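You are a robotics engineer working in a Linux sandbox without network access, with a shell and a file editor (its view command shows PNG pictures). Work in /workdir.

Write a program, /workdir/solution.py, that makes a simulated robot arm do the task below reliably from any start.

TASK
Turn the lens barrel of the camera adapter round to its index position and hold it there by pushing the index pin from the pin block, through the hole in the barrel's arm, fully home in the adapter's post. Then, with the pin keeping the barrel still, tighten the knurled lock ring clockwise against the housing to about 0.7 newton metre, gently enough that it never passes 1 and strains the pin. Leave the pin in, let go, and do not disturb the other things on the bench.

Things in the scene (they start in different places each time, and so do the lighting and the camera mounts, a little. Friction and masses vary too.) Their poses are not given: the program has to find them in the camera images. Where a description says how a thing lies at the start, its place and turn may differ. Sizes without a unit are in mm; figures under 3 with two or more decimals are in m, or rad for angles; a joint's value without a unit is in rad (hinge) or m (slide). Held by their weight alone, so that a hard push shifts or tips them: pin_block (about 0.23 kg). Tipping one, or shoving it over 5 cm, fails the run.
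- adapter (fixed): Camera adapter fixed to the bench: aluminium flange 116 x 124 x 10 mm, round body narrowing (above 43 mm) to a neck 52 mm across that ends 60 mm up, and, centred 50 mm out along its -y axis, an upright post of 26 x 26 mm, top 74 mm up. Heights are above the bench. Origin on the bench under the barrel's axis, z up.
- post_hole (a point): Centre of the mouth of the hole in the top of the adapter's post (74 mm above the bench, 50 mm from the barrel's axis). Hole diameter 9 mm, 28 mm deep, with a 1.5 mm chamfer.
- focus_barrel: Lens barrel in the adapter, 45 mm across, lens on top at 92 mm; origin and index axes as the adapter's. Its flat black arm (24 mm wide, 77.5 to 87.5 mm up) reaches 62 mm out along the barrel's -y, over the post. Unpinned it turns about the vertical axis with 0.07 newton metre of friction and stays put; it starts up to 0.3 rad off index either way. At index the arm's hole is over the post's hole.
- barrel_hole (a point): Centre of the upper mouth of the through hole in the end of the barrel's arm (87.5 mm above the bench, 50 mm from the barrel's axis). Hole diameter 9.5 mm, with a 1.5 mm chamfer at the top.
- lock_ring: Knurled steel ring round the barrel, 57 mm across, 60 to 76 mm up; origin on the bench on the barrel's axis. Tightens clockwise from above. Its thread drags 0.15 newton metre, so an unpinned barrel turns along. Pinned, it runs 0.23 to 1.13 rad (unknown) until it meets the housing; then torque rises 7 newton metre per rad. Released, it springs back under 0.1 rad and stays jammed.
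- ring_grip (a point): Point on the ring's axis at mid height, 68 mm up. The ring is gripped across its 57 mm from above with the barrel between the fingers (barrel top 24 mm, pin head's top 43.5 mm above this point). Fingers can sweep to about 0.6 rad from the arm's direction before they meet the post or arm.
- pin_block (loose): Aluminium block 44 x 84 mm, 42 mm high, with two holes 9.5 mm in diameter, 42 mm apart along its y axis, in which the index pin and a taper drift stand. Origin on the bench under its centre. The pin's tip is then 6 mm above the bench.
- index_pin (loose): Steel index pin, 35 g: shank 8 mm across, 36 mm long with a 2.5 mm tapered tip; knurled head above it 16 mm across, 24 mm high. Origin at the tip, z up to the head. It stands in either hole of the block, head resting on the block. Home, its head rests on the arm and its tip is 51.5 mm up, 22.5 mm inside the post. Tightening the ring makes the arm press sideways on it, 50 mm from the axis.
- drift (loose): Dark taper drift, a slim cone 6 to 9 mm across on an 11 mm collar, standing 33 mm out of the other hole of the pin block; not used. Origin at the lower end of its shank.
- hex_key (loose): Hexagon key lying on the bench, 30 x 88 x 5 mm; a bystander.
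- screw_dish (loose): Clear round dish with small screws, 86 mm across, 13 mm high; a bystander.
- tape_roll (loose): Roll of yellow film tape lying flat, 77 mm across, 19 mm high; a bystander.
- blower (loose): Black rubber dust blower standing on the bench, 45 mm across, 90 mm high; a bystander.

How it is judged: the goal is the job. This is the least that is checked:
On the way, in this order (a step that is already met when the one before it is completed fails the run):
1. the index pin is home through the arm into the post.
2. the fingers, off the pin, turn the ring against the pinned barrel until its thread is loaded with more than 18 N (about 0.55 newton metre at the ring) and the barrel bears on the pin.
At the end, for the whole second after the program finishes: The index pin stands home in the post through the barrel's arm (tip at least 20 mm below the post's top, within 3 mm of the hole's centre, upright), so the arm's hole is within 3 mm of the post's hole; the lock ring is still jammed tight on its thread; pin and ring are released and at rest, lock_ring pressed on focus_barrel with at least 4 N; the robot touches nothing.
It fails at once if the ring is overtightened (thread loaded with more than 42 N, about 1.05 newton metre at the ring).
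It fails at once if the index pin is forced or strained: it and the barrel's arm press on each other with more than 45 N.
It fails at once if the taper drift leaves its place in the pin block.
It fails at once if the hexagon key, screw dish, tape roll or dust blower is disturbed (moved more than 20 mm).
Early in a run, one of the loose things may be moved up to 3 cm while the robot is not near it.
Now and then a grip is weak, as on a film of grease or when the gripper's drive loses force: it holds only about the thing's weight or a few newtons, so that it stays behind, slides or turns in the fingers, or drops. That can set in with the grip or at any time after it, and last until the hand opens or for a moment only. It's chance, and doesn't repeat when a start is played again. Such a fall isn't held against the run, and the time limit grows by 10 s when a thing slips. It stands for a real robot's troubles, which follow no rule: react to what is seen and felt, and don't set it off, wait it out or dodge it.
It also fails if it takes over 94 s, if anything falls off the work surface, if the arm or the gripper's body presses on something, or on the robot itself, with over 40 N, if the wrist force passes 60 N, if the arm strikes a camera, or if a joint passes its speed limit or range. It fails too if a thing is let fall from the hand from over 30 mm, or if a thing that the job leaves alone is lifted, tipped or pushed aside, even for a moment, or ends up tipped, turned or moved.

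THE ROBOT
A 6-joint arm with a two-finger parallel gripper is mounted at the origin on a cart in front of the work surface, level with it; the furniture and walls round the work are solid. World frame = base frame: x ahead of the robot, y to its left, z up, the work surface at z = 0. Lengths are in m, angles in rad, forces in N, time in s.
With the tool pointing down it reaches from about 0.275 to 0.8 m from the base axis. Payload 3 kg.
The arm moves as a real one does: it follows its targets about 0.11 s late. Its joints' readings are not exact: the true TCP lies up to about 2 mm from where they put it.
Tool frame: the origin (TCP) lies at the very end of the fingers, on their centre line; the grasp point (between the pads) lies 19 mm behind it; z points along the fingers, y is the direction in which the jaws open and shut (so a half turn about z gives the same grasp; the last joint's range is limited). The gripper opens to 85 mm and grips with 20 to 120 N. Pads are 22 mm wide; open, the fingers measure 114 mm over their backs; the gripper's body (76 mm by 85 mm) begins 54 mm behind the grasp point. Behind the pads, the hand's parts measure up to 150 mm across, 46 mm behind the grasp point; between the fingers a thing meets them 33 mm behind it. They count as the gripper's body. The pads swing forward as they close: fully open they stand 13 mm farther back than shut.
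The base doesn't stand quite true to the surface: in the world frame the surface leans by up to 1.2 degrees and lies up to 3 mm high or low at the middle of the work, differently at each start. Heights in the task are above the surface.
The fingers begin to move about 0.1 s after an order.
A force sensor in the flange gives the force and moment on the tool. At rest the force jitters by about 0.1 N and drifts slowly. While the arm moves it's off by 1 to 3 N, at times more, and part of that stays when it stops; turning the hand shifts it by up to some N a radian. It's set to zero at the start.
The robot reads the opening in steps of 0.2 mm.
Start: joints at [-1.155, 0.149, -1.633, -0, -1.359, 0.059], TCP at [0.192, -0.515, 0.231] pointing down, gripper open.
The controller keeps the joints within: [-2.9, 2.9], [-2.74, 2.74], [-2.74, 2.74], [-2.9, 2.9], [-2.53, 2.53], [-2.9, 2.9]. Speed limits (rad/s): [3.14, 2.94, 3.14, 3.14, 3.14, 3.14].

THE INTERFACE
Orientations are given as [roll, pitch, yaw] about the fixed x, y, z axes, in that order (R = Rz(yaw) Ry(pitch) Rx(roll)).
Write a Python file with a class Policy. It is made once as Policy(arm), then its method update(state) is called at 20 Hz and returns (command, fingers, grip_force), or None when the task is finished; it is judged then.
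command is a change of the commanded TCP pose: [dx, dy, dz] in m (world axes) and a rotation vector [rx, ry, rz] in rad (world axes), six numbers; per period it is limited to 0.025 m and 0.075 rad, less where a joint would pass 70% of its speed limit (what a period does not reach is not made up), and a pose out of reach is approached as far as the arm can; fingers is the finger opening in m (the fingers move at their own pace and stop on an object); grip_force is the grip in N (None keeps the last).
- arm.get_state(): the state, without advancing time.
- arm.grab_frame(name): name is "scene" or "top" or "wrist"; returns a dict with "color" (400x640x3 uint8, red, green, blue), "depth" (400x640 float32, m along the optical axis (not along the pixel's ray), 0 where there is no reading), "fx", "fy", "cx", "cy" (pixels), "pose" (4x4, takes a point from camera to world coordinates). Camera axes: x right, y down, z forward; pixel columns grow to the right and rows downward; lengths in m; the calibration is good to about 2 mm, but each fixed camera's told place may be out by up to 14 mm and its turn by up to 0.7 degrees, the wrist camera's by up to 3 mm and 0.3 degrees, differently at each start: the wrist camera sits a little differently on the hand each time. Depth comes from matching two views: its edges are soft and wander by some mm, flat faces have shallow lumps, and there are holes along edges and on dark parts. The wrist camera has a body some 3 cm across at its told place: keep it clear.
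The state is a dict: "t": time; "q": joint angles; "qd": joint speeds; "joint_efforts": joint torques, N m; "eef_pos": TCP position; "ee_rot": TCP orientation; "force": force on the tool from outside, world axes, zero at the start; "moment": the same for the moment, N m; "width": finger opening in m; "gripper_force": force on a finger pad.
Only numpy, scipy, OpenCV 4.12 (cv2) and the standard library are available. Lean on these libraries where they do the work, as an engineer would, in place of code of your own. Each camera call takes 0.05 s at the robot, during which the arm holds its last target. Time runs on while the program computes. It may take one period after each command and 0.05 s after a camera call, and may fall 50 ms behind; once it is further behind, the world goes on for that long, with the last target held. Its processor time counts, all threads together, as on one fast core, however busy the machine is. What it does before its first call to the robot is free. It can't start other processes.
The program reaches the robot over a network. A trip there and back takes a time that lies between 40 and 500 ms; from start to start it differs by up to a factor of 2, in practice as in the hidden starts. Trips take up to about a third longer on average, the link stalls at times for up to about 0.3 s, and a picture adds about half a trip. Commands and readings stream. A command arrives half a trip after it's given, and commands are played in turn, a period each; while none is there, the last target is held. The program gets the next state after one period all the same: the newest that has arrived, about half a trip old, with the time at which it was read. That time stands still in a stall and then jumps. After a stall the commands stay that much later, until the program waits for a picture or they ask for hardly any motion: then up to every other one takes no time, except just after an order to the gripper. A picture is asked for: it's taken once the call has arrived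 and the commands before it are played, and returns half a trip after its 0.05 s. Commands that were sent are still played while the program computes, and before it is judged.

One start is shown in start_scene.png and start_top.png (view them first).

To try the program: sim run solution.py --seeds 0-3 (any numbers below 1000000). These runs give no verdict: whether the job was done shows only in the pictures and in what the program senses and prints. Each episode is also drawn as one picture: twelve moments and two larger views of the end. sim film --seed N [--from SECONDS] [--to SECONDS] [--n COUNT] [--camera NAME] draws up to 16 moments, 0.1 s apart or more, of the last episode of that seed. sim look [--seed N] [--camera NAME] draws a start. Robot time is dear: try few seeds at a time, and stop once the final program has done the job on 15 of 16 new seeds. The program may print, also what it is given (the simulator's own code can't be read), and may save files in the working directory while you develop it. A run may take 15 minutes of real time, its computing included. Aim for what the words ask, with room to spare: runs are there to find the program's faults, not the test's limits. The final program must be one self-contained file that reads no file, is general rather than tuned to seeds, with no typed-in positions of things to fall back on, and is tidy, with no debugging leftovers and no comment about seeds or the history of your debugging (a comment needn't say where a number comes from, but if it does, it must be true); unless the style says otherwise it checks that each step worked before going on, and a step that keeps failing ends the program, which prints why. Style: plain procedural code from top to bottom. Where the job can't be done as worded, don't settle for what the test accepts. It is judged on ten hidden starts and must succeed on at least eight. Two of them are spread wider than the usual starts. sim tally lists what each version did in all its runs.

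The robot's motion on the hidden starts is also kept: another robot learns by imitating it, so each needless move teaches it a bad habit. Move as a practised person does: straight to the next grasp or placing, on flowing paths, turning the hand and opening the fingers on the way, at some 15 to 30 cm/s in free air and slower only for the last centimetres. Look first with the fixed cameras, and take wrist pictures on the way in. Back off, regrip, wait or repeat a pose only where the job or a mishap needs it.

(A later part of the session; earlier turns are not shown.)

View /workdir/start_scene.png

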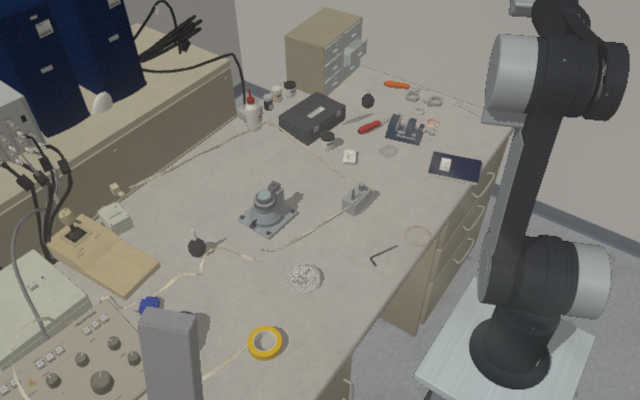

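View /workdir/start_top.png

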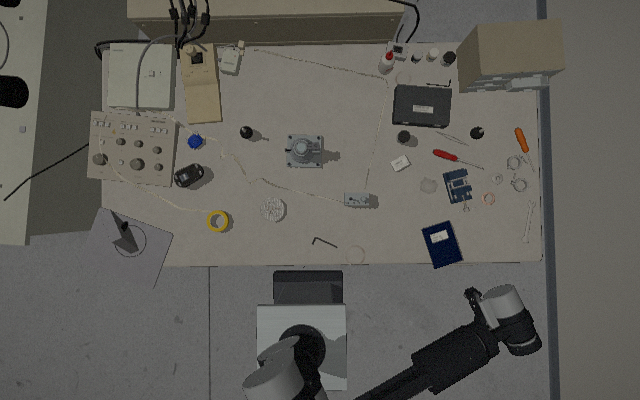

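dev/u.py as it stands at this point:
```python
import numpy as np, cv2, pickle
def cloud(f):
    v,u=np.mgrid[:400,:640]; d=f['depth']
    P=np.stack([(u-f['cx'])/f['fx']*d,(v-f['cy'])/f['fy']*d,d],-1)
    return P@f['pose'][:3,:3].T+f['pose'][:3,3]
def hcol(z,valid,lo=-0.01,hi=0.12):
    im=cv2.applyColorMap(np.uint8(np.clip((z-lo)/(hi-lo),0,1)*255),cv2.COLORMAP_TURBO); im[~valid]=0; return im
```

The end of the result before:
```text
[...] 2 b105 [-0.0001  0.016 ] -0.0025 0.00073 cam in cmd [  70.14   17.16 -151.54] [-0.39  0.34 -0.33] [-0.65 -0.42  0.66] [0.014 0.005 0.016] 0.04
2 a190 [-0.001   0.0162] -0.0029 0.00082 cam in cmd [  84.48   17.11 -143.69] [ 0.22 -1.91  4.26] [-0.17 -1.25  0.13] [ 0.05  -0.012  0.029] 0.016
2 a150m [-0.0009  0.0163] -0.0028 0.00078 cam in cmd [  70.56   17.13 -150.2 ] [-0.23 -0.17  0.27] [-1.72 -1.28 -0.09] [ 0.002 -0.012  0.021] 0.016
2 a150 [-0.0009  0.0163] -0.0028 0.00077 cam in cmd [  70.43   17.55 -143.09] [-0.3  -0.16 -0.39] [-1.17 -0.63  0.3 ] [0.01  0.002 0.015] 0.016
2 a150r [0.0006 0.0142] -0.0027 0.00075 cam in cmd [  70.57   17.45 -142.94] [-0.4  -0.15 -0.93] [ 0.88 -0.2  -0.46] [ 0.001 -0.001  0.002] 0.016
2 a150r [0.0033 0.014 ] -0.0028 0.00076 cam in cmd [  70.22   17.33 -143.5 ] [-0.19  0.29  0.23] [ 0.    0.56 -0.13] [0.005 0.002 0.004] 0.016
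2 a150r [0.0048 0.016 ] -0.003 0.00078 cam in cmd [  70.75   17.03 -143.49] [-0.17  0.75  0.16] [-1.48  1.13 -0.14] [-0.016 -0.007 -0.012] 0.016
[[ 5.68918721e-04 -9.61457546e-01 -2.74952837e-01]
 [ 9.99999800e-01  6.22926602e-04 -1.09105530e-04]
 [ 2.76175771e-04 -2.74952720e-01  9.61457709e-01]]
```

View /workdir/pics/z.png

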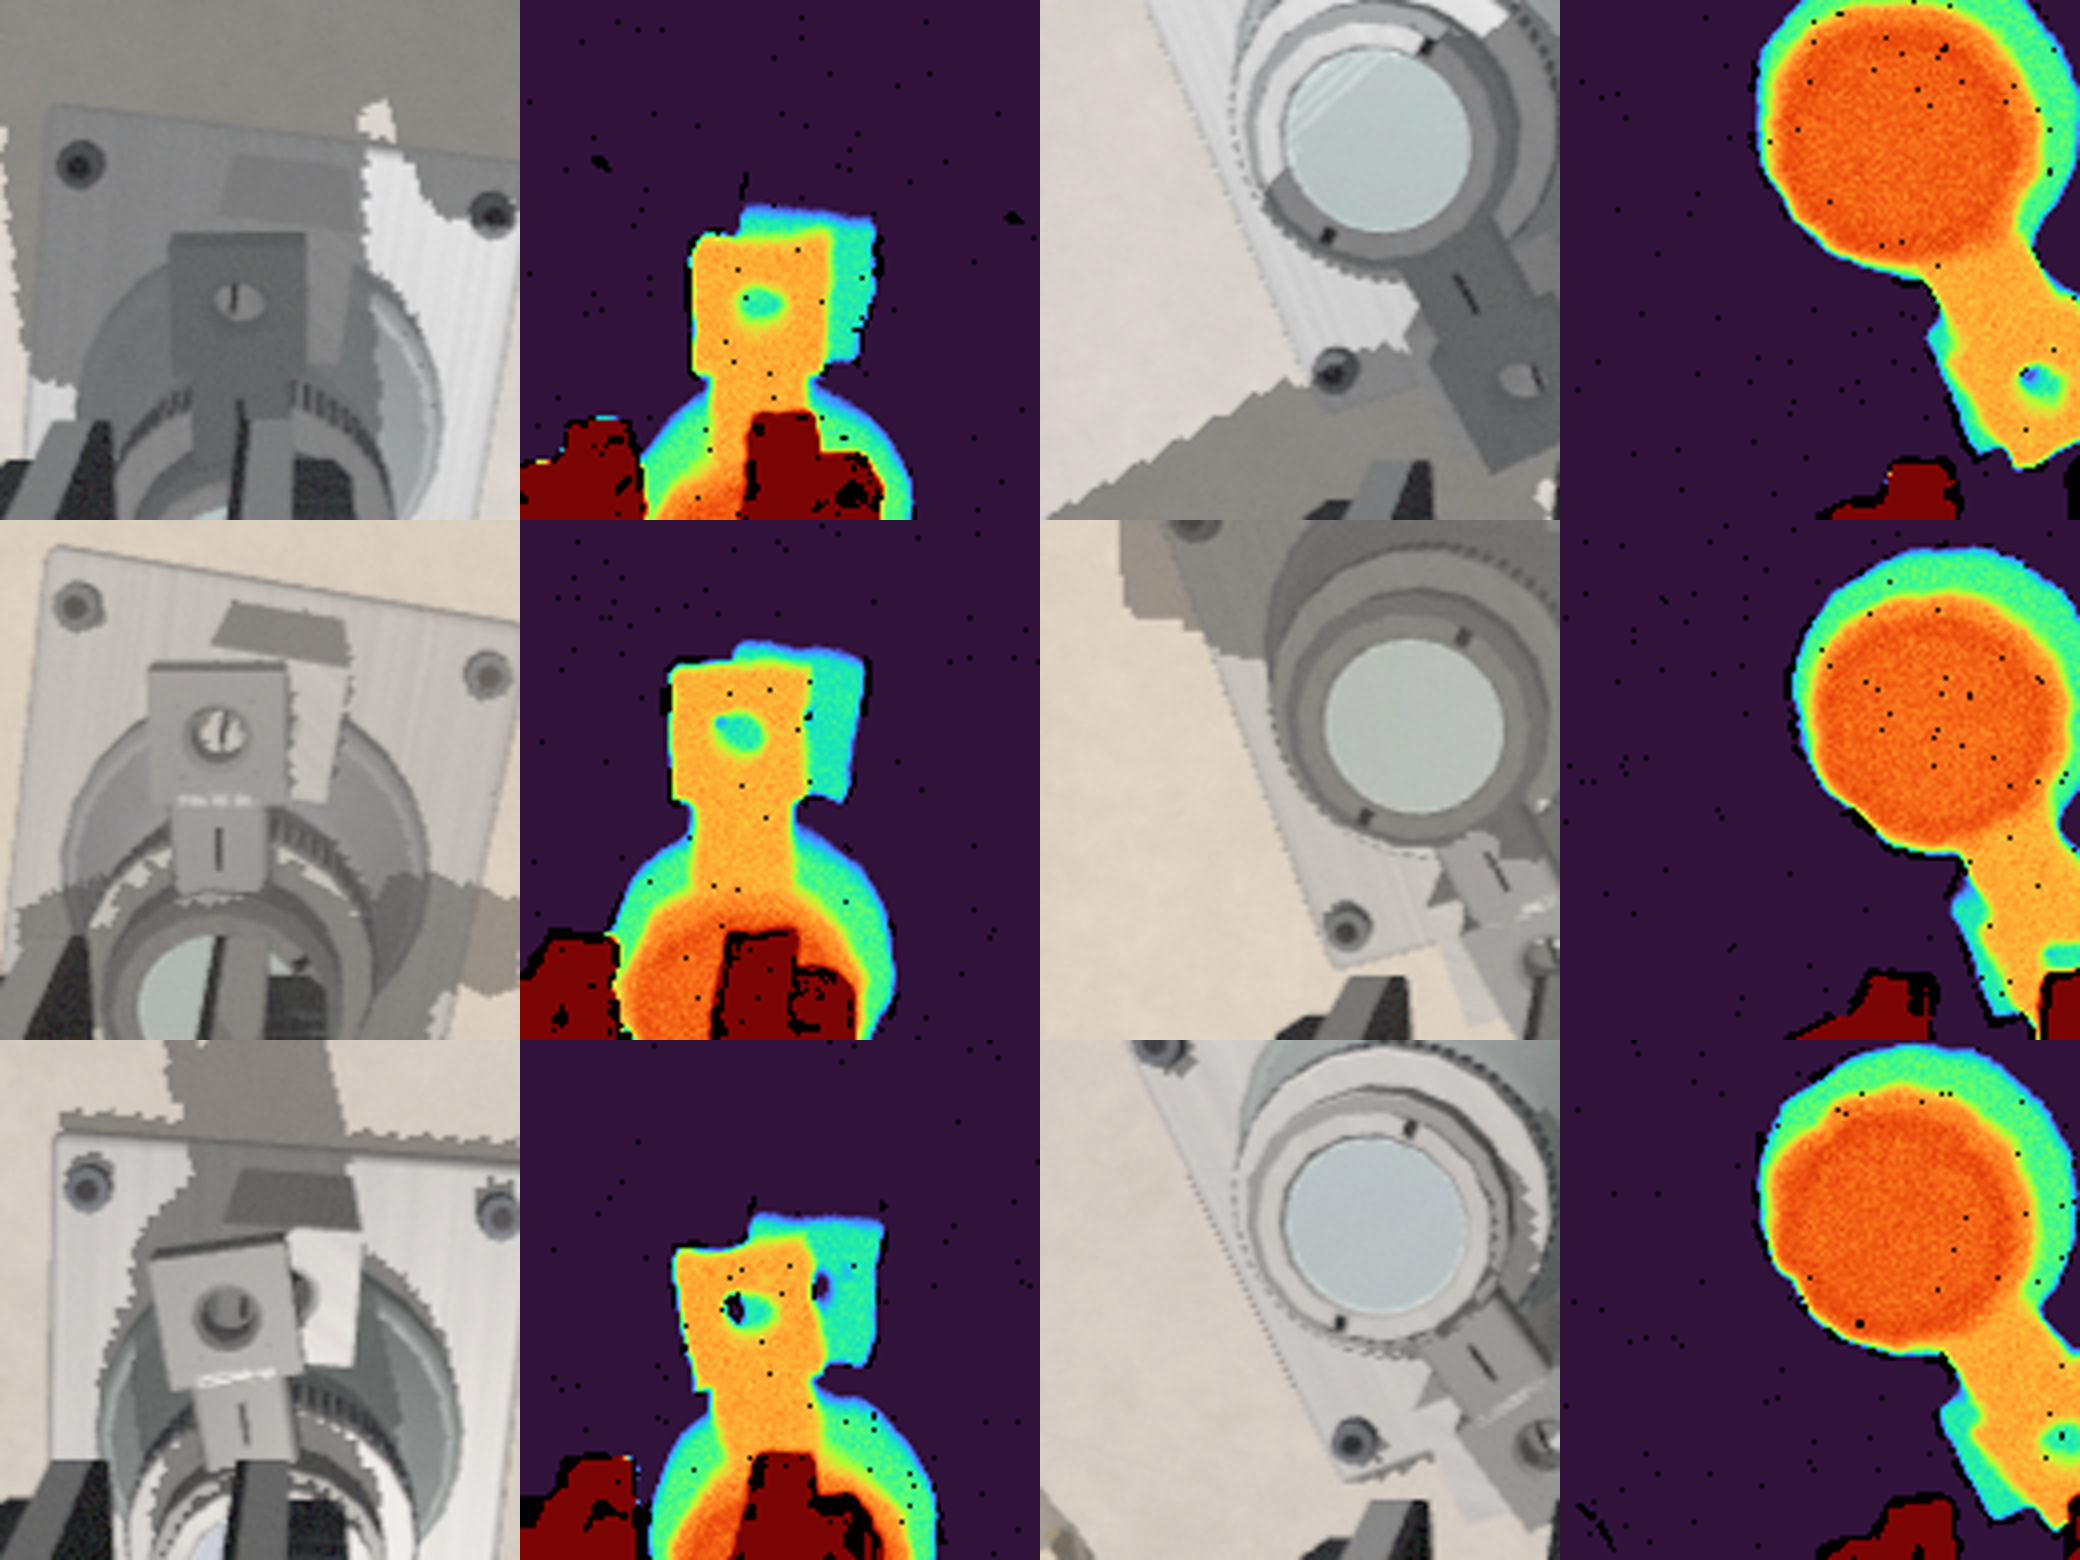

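```bash
cd /workdir/dev; cat > v3.py <<'E'
from u import *
from scipy.spatial.transform import Rotation as Ro
np.set_printoptions(precision=2,suppress=True,linewidth=200)
rows=[]
for k in range(3):
    d=pickle.load(open(f'../data/p1_{k}.pkl','rb'))
    r=[]
    for i,(x0,y0) in ((2,(220,110)),(1,(190,220)),(5,(190,220))):
        f=d['pics'][i]
        g=np.uint8(255*(f['color'][...,::-1]/255.)**0.6)
        r+=[cv2.resize(g[y0:y0+(130 if i!=2 else 175),x0:x0+170],(680,520) if i!=2 else (505,520),interpolation=cv2.INTER_CUBIC)]
    rows.append(np.hstack(r))
cv2.imwrite('../pics/z.png',np.vstack(rows))
for st,p,r in d['log'][:130]:
    print('%.3f'%st['t'],p*1000,(st['eef_pos']-p)*1000,st['force'],st['moment']*100,'%.1f'%(st['width']*1000))
E
python3 v3.py
```

View /workdir/pics/z.png

```text
0.000 [ 192.05 -515.11  230.75] [0. 0. 0.] [0. 0. 0.] [-0.01  0.13  0.1 ] 85.4
0.283 [ 192.66 -514.71  230.65] [-0.62 -0.4   0.1 ] [-0.21 -0.02 -0.2 ] [-0.01  0.15  0.  ] 85.4
0.342 [ 194.5  -513.51  230.34] [-2.45 -1.6   0.41] [-0.12 -0.03  0.06] [-1.22  0.85  0.68] 85.4
0.383 [ 197.54 -511.52  229.82] [-5.5  -3.59  0.93] [-0.27 -0.12  0.24] [ 0.41 -0.63 -0.65] 85.4
0.433 [ 201.79 -508.75  229.1 ] [-9.74 -6.36  1.65] [-0.06 -0.02  0.01] [ 0.12 -0.45 -0.42] 85.4
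0.483 [ 207.2  -505.21  228.19] [-15.15  -9.9    2.57] [ 0.06 -0.1  -0.15] [-0.63  0.03 -0.27] 85.4
0.533 [ 213.75 -500.94  227.08] [-21.7  -14.18   3.67] [ 0.16 -0.05  0.16] [0.27 0.41 0.54] 85.4
0.558 [ 221.39 -495.94  225.78] [-29.35 -19.18   4.97] [ 0.01 -0.08 -0.29] [ 0.12  0.81 -0.24] 83.0
0.642 [ 230.1  -490.25  224.31] [-36.38 -24.23   6.43] [-0.06 -0.07  0.06] [-3.53  2.41  0.83] 72.0
0.683 [ 239.8  -483.91  222.67] [-43.92 -29.23   7.57] [-0.18 -0.49  0.18] [-1.99  3.87  0.16] 66.2
0.742 [ 250.45 -476.95  220.87] [-50.14 -32.83   8.13] [-0.79 -1.01 -0.24] [-1.36  2.75  1.27] 57.8
0.775 [ 261.99 -469.41  218.91] [-58.42 -38.19   9.32] [-0.41 -1.39  0.28] [-1.24  3.31  1.86] 52.8
0.833 [ 274.34 -461.34  216.82] [-63.91 -41.8   10.16] [-1.5  -1.81  0.6 ] [-1.06  2.4   1.87] 43.9
0.883 [ 287.43 -452.79  214.61] [-69.93 -45.73  11.27] [ 0.28 -0.89  0.39] [-2.31  2.6   0.28] 40.2
0.933 [ 301.19 -443.79  212.28] [-75.52 -49.41  12.32] [-1.28 -1.77 -0.22] [-0.37  1.13  2.42] 40.0
0.967 [ 315.54 -434.42  209.85] [-83.82 -54.89  13.79] [-0.81 -1.03  1.25] [-0.75  2.8   2.09] 40.0
1.033 [ 330.39 -424.72  207.33] [-85.28 -55.95  14.12] [-0.11 -1.31  0.73] [-0.2   3.6   1.88] 40.0
1.083 [ 345.65 -414.74  204.75] [-89.43 -58.73  14.86] [-0.41 -1.92  0.04] [-0.33  2.44  2.85] 40.0
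1.133 [ 361.24 -404.56  202.11] [-93.06 -61.18  15.54] [-0.37 -2.07  0.83] [0.42 3.04 1.61] 40.0
1.192 [ 377.06 -394.22  199.43] [-93.96 -61.86  15.8 ] [-1.06 -1.6   0.62] [-1.12  3.34  0.95] 40.0
1.242 [ 393.02 -383.79  196.73] [-96.34 -63.56  16.88] [ 0.15 -0.24 -0.51] [0.71 1.7  0.31] 40.0
1.292 [ 409.03 -373.33  194.02] [-98.09 -64.99  18.64] [ 0.08 -1.89 -0.28] [-0.45  0.95  1.25] 40.0
1.342 [ 424.99 -362.9   191.32] [-99.19 -66.08  20.68] [-0.03 -1.72 -0.47] [-1.62  0.78  1.58] 40.0
1.392 [ 440.81 -352.56  188.64] [-100.15  -66.28   21.3 ] [-0.32 -1.48 -0.06] [-1.61 -0.03  0.9 ] 40.0
1.425 [ 456.4  -342.37  186.  ] [-106.    -69.22   21.66] [ 0.25 -2.13 -0.49] [0.05 0.2  2.14] 40.0
1.492 [ 471.66 -332.4   183.42] [-101.87  -64.17   18.68] [ 0.05 -0.86 -0.9 ] [1.36 0.44 1.17] 40.0
1.525 [ 486.51 -322.7   180.9 ] [-106.61  -66.65   18.8 ] [ 0.22 -0.46 -1.52] [2.54 1.84 1.43] 40.0
1.575 [ 500.86 -313.32  178.48] [-105.24  -65.58   18.27] [-0.78  0.25  0.4 ] [1.52 1.93 1.79] 40.0
1.633 [ 514.62 -304.33  176.15] [-100.32  -62.65   17.64] [-0.44 -1.73 -0.3 ] [ 0.97 -0.76  2.23] 40.0
1.683 [ 527.71 -295.77  173.93] [-97.47 -61.04  17.39] [-0.5  -0.99 -0.74] [ 1.09 -1.41  0.57] 40.0
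1.733 [ 540.06 -287.7   171.84] [-94.12 -59.    16.98] [-0.81 -0.35 -0.24] [ 0.27 -1.21  0.29] 40.0
1.783 [ 551.6  -280.16  169.89] [-90.26 -56.57  16.42] [-0.42 -0.24 -0.93] [ 1.79 -2.5   0.55] 40.0
1.842 [ 562.25 -273.2   168.08] [-83.45 -52.18  15.32] [ 0.74 -0.52 -0.61] [ 1.24 -2.25  1.35] 40.0
1.883 [ 571.95 -266.86  166.44] [-81.07 -50.65  14.95] [-0.38 -0.45  0.76] [ 1.85 -2.37  1.25] 40.0
1.933 [ 580.65 -261.18  164.97] [-75.76 -47.22  14.07] [-1.54 -0.52 -0.46] [ 0.79 -2.76  0.65] 40.0
1.983 [ 588.3  -256.18  163.67] [-70.01 -43.5   13.12] [-0.57 -0.19 -0.3 ] [ 2.33 -1.04  1.09] 40.0
2.033 [ 594.85 -251.9   162.56] [-63.75 -39.56  12.08] [-0.05 -0.16 -0.51] [ 1.79 -3.45  1.24] 40.0
2.075 [ 600.26 -248.36  161.65] [-59.   -36.67  11.29] [-0.11 -0.65 -0.95] [ 3.2  -3.41  2.41] 40.0
2.108 [ 604.5  -245.59  160.93] [-55.47 -34.59  10.71] [-0.14 -1.28 -1.11] [ 2.99 -3.93  1.02] 40.0
2.183 [ 607.55 -243.6   160.41] [-42.38 -26.62   8.53] [-0.05  0.69  0.13] [ 1.73 -3.38  1.74] 40.0
2.233 [ 609.39 -242.4   160.1 ] [-34.6  -21.98   7.23] [-0.76  0.66 -0.56] [ 1.4  -3.62 -0.36] 40.0
2.292 [ 610. -242.  160.] [-25.28 -16.4    5.66] [ 0.33 -0.44 -0.07] [ 3.92 -2.28  1.19] 40.0
2.692 [ 610. -242.  160.] [-0.45 -0.07  0.55] [-0.41 -1.27  0.58] [1.54 0.89 2.19] 40.0
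2.742 [ 610. -242.  160.] [-0.39 -0.09  0.61] [-0.07 -1.2   0.46] [0.73 1.56 2.01] 40.0
2.792 [ 610. -242.  160.] [-0.3  -0.12  0.71] [-0.   -1.17  0.46] [0.52 1.61 2.3 ] 40.0
2.842 [ 610. -242.  160.] [-0.2  -0.16  0.76] [-0.22 -1.38  0.17] [1.08 0.69 2.61] 40.0
2.875 [ 610. -242.  160.] [-0.14 -0.18  0.76] [-0.37 -1.21  0.14] [1.6  0.77 1.98] 40.0
2.925 [ 610. -242.  160.] [-0.09 -0.2   0.73] [-0.48 -0.89  0.04] [ 0.14 -0.13  2.58] 40.0
2.992 [ 610. -242.  160.] [-0.05 -0.21  0.64] [ 0.03 -1.29  0.09] [0.47 0.13 1.94] 40.0
3.050 [ 610. -242.  160.] [-0.02 -0.21  0.57] [-0.36 -1.34  0.19] [ 1.25 -0.24  1.24] 40.0
3.458 [ 610.   -242.    158.34] [-0.1  -0.71  2.22] [ 0.51 -1.33 -0.03] [2.09 0.38 1.17] 40.0
3.500 [ 610.   -242.    153.57] [-0.1  -0.71  7.  ] [ 0.39 -1.3   0.12] [0.37 1.4  2.  ] 40.0
3.567 [ 610.   -242.    146.25] [ 0.01 -0.45 14.32] [ 0.13 -0.72  0.23] [1.21 0.7  0.25] 40.0
3.608 [ 610.   -242.    137.28] [ 0.11 -0.19 23.29] [ 0.26 -1.17  0.68] [2.05 0.28 0.66] 40.0
3.667 [ 610.   -242.    127.72] [ 0.2   0.03 32.82] [ 0.32 -1.25  0.67] [0.97 1.01 1.73] 40.0
3.717 [ 610.   -242.    118.75] [ 0.19  0.12 41.59] [-0.29 -1.43  0.5 ] [ 2.31 -0.03  0.88] 40.0
3.775 [ 610.   -242.    111.43] [ 0.09  0.16 47.88] [-1.07 -0.58  1.38] [3.18 5.16 2.01] 40.0
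3.825 [ 610.   -242.    106.66] [ 1.34 -0.26 50.24] [-0.7  -0.36  1.83] [ 1.08 -0.44  1.06] 40.0
3.875 [ 610. -242.  105.] [ 2.95 -0.81 46.14] [-0.06 -1.07  2.09] [ 0.52 -2.73  2.74] 40.0
4.283 [ 610.   -242.    106.66] [-0.14  0.25 -1.98] [-0.04 -0.54  1.02] [-0.24  1.13 -0.09] 40.0
4.325 [ 610.   -242.    111.43] [-0.03  0.22 -6.77] [-0.01 -0.7   0.33] [-1.27  1.59  0.84] 40.0
4.367 [ 610.   -242.    118.75] [  0.06   0.19 -14.07] [ 0.19 -0.76  0.73] [0.91 0.33 0.11] 40.0
4.408 [ 610.   -242.    127.72] [  0.11   0.17 -23.05] [ 0.45 -0.55  1.2 ] [0.16 1.89 0.5 ] 40.0
4.475 [ 610.   -242.    137.28] [  0.14   0.16 -32.6 ] [ 0.37 -0.23  1.04] [-0.06  1.97 -0.66] 40.0
4.533 [ 610.   -242.    146.25] [  0.13   0.16 -41.58] [ 0.37 -0.16  1.13] [0.97 2.4  1.18] 40.0
4.558 [ 610.   -242.    153.57] [  0.13   0.16 -48.89] [ 0.34 -0.35  1.2 ] [ 0.69  2.44 -0.92] 40.0
4.633 [ 610.   -242.    158.34] [ -0.94   0.52 -52.5 ] [ 0.59 -0.93 -0.45] [ 0.59 -2.6   0.45] 40.0
4.683 [ 610. -242.  160.] [ -3.09   1.25 -49.85] [-0.96 -1.63 -0.9 ] [2.13 2.78 2.07] 40.0
4.717 [ 610.63 -239.85  160.44] [ -4.45  -0.65 -45.13] [-0.07 -0.65 -0.85] [ 1.72  2.77 -0.31] 40.0
4.750 [ 612.47 -233.54  161.72] [ -6.14  -7.01 -39.95] [-0.86 -0.52 -1.49] [0.67 0.72 0.3 ] 40.0
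4.833 [ 615.41 -223.43  163.77] [ -6.67 -17.95 -24.03] [ 0.42 -0.79  0.41] [-0.05 -1.71  1.55] 40.0
4.883 [ 619.3  -210.1   166.48] [ -9.34 -31.7  -17.19] [ 1.03 -1.41  1.33] [ 1.12 -0.09  0.67] 40.0
4.933 [ 623.9  -194.34  169.68] [-13.23 -47.7  -13.43] [-0.96 -0.81  0.67] [ 0.15 -2.49  1.5 ] 40.0
4.975 [ 628.93 -177.05  173.19] [-18.01 -65.07 -13.54] [-0.52 -0.91  0.12] [ 0.37 -2.53  0.22] 40.0
5.000 [ 634.12 -159.25  176.81] [-23.2  -82.82 -16.04] [-0.61 -0.97 -0.84] [-5.66  0.37 -0.43] 40.0
5.075 [ 639.16 -141.96  180.32] [-27.45 -95.9  -18.16] [-0.37 -2.32 -0.41] [-8.21  4.25  1.48] 30.5
5.125 [ 643.76 -126.2   183.52] [ -30.07 -104.4   -20.17] [-0.65 -3.34 -0.84] [-8.49  1.55  2.83] 22.9
5.175 [ 647.64 -112.87  186.23] [ -30.96 -106.96  -21.04] [-0.88 -2.8  -0.51] [-7.12  2.2   3.41] 16.6
5.225 [ 650.59 -102.76  188.28] [ -30.28 -103.3   -20.84] [-0.42 -1.96 -1.28] [-4.05  0.96  2.81] 16.0
5.267 [652.43 -96.44 189.56] [-28.49 -96.49 -19.69] [-0.27 -1.61 -0.27] [-2.75  1.23  2.11] 16.0
5.333 [653.06 -94.3  190.  ] [-22.38 -75.97 -15.38] [-0.66 -0.92 -1.16] [ 1.75 -0.46  2.76] 16.0
5.750 [653.06 -94.3  188.79] [ 0.21 -1.38  5.56] [-0.47 -1.85  0.16] [ 2.06 -0.09  3.86] 16.0
5.792 [653.06 -94.3  185.32] [ 0.13 -1.38  8.87] [-0.55 -1.2   0.41] [1.51 1.31 2.28] 16.0
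5.833 [653.06 -94.3  180.  ] [ 0.01 -1.38 13.66] [-0.58 -1.55  0.93] [1.12 0.32 3.04] 16.0
5.883 [653.06 -94.3  173.47] [-0.12 -1.36 19.36] [-0.37 -1.65  0.3 ] [0.22 0.67 1.57] 16.0
5.950 [653.06 -94.3  166.53] [-0.28 -1.35 25.26] [-0.76 -0.64  0.01] [1.19 1.   0.75] 16.0
6.000 [653.06 -94.3  160.  ] [-0.38 -1.34 31.06] [-0.55 -0.75  0.3 ] [0.26 0.41 0.31] 16.0
6.050 [653.06 -94.3  154.68] [-0.51 -1.32 35.41] [-1.21 -0.52  0.71] [ 0.58 -0.    1.15] 16.0
6.092 [653.06 -94.3  151.21] [-0.08 -1.37 37.67] [-1.06 -0.24  0.54] [ 0.33  3.18 -0.62] 16.0
6.142 [653.06 -94.3  150.  ] [ 1.64 -1.53 35.84] [-0.12 -1.06  0.95] [ 1.   -1.26  2.17] 16.0
6.550 [653.06 -94.3  150.  ] [-0.07 -0.18  0.27] [-1.15 -1.2  -0.23] [ 0.81 -1.58  3.25] 16.0
6.608 [653.06 -94.3  150.  ] [ 0.09 -0.2   0.27] [-1.38 -1.07 -0.47] [ 0.25 -1.63  1.17] 16.0
6.667 [653.06 -94.3  150.  ] [ 0.18 -0.21  0.27] [-1.46 -1.07 -0.09] [ 0.96 -1.18  3.  ] 16.0
6.717 [653.06 -94.3  150.  ] [ 0.23 -0.21  0.28] [-0.98 -0.9  -0.16] [ 0.85 -1.61  2.01] 16.0
6.767 [653.06 -94.3  150.  ] [ 0.26 -0.21  0.28] [-0.86 -0.93 -0.35] [ 1.41 -1.11  2.23] 16.0
6.792 [653.06 -94.3  150.  ] [ 0.27 -0.21  0.28] [-0.93 -0.85 -0.23] [ 1.13 -1.26  2.33] 16.0
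6.833 [653.06 -94.3  150.  ] [ 0.29 -0.22  0.28] [-1.09 -0.94  0.07] [ 1.11 -1.    1.7 ] 16.0
6.917 [653.06 -94.3  150.  ] [ 0.31 -0.22  0.28] [-0.75 -0.88  0.08] [-0.16 -1.26  1.54] 16.0
7.350 [653.06 -94.3  150.  ] [-0.3  -0.16 -0.39] [-1.16 -0.63  0.3 ] [ 1.25 -2.23  1.28] 16.0
7.400 [653.06 -94.3  150.  ] [-0.3  -0.16 -0.39] [-1.32 -0.82  0.42] [ 1.62 -1.04  0.93] 16.0
7.442 [653.06 -94.3  150.  ] [-0.3  -0.16 -0.39] [-1.21 -0.76  0.34] [0.67 0.   1.2 ] 16.0
7.467 [653.06 -94.3  150.  ] [-0.3  -0.16 -0.39] [-1.25 -0.65  0.34] [ 1.42 -0.88  2.29] 16.0
7.542 [653.06 -94.3  150.  ] [-0.3  -0.16 -0.39] [-1.23 -0.69  0.1 ] [ 1.02 -1.62  1.05] 16.0
7.575 [653.06 -94.3  150.  ] [-0.3  -0.16 -0.39] [-1.1  -0.63  0.15] [1.27 0.35 1.41] 16.0
7.642 [653.06 -94.3  150.  ] [-0.3  -0.16 -0.39] [-1.04 -0.71  0.1 ] [ 0.53 -1.2   0.5 ] 16.0
7.692 [653.06 -94.3  150.  ] [-0.3  -0.16 -0.39] [-1.11 -1.18 -0.3 ] [ 0.57 -1.68  2.09] 16.0
7.733 [653.06 -94.3  150.  ] [-0.3  -0.16 -0.39] [-0.53 -0.81 -0.19] [ 0.78 -1.14  0.98] 16.0
7.783 [653.06 -94.3  150.  ] [-0.3  -0.16 -0.39] [-1.32 -0.46 -0.24] [ 1.58 -0.32  1.11] 16.0
7.833 [653.06 -94.3  150.  ] [-0.3  -0.16 -0.39] [-0.19 -1.59  0.38] [0.87 0.39 0.98] 16.0
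7.892 [653.06 -94.3  150.  ] [-0.3  -0.16 -0.39] [-0.2  -1.5   0.25] [0.57 1.85 1.36] 16.0
7.950 [653.06 -94.3  150.  ] [-0.3  -0.16 -0.39] [-1.03 -1.36  0.64] [1.64 0.8  1.25] 16.0
8.000 [653.06 -94.3  150.  ] [-0.3  -0.16 -0.39] [ 0.17 -1.07  0.44] [0.32 0.36 0.97] 16.0
8.033 [653.06 -94.3  150.  ] [-0.3  -0.16 -0.39] [-0.27 -0.12  0.05] [-0.83 -0.69 -0.01] 16.0
8.092 [653.06 -94.3  150.  ] [-0.3  -0.16 -0.39] [-0.57 -0.65  1.17] [ 0.47 -0.17  1.28] 16.0
8.150 [653.06 -94.3  150.  ] [-0.3  -0.17 -0.39] [ 0.06 -1.48  0.29] [ 1.72 -0.05  1.47] 16.0
8.183 [653.06 -94.3  150.  ] [-0.3  -0.16 -0.39] [-0.23 -1.02  0.46] [0.15 0.25 0.71] 16.0
8.242 [653.06 -94.3  150.  ] [-0.3  -0.16 -0.39] [-0.57 -0.12 -0.1 ] [ 0.34 -0.38  1.08] 16.0
8.300 [653.06 -94.3  150.  ] [-0.3  -0.16 -0.39] [-0.07  0.53 -0.19] [ 0.57 -1.54 -0.79] 16.0
8.350 [653.06 -94.3  150.  ] [-0.3  -0.16 -0.39] [-0.12 -0.16  0.65] [-0.39  0.79  0.34] 16.0
8.383 [653.06 -94.3  150.  ] [-0.3  -0.16 -0.39] [ 0.58 -0.31  0.74] [1.48 2.38 0.64] 16.0
8.442 [653.06 -94.3  150.  ] [-0.3  -0.16 -0.39] [ 1.36 -0.73 -0.17] [1.04 1.44 1.89] 16.0
8.500 [653.06 -94.3  150.  ] [-0.3  -0.16 -0.39] [ 0.28 -1.15 -0.23] [1.16 1.84 1.  ] 16.0
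8.542 [653.06 -94.3  150.  ] [-0.22 -0.17 -0.39] [ 0.18 -0.38 -0.43] [ 1.2  -0.28  0.75] 16.0
8.600 [653.06 -94.3  150.  ] [ 0.07 -0.19 -0.39] [ 0.81 -0.51 -0.11] [0.67 0.29 1.12] 16.0
8.633 [653.06 -94.3  150.  ] [ 0.12 -0.2  -0.39] [ 0.46 -1.1   0.26] [0.59 0.2  0.84] 16.0
8.675 [653.06 -94.3  150.  ] [ 0.12 -0.2  -0.39] [0.19 0.62 0.17] [-0.74  0.07 -0.49] 16.0
8.742 [653.06 -94.3  150.  ] [ 0.12 -0.2  -0.39] [ 0.88 -0.28 -0.52] [0.65 0.27 1.03] 16.0
8.783 [653.06 -94.3  150.  ] [ 0.12 -0.2  -0.39] [ 0.6  -0.58 -0.54] [ 1.01 -0.69  1.29] 16.0
8.842 [653.06 -94.3  150.  ] [ 0.12 -0.2  -0.39] [ 0.51 -0.14  0.94] [-0.63  0.55  0.6 ] 16.0
8.892 [653.06 -94.3  150.  ] [ 0.12 -0.2  -0.39] [0.67 0.19 0.31] [0.63 2.2  0.57] 16.0
```

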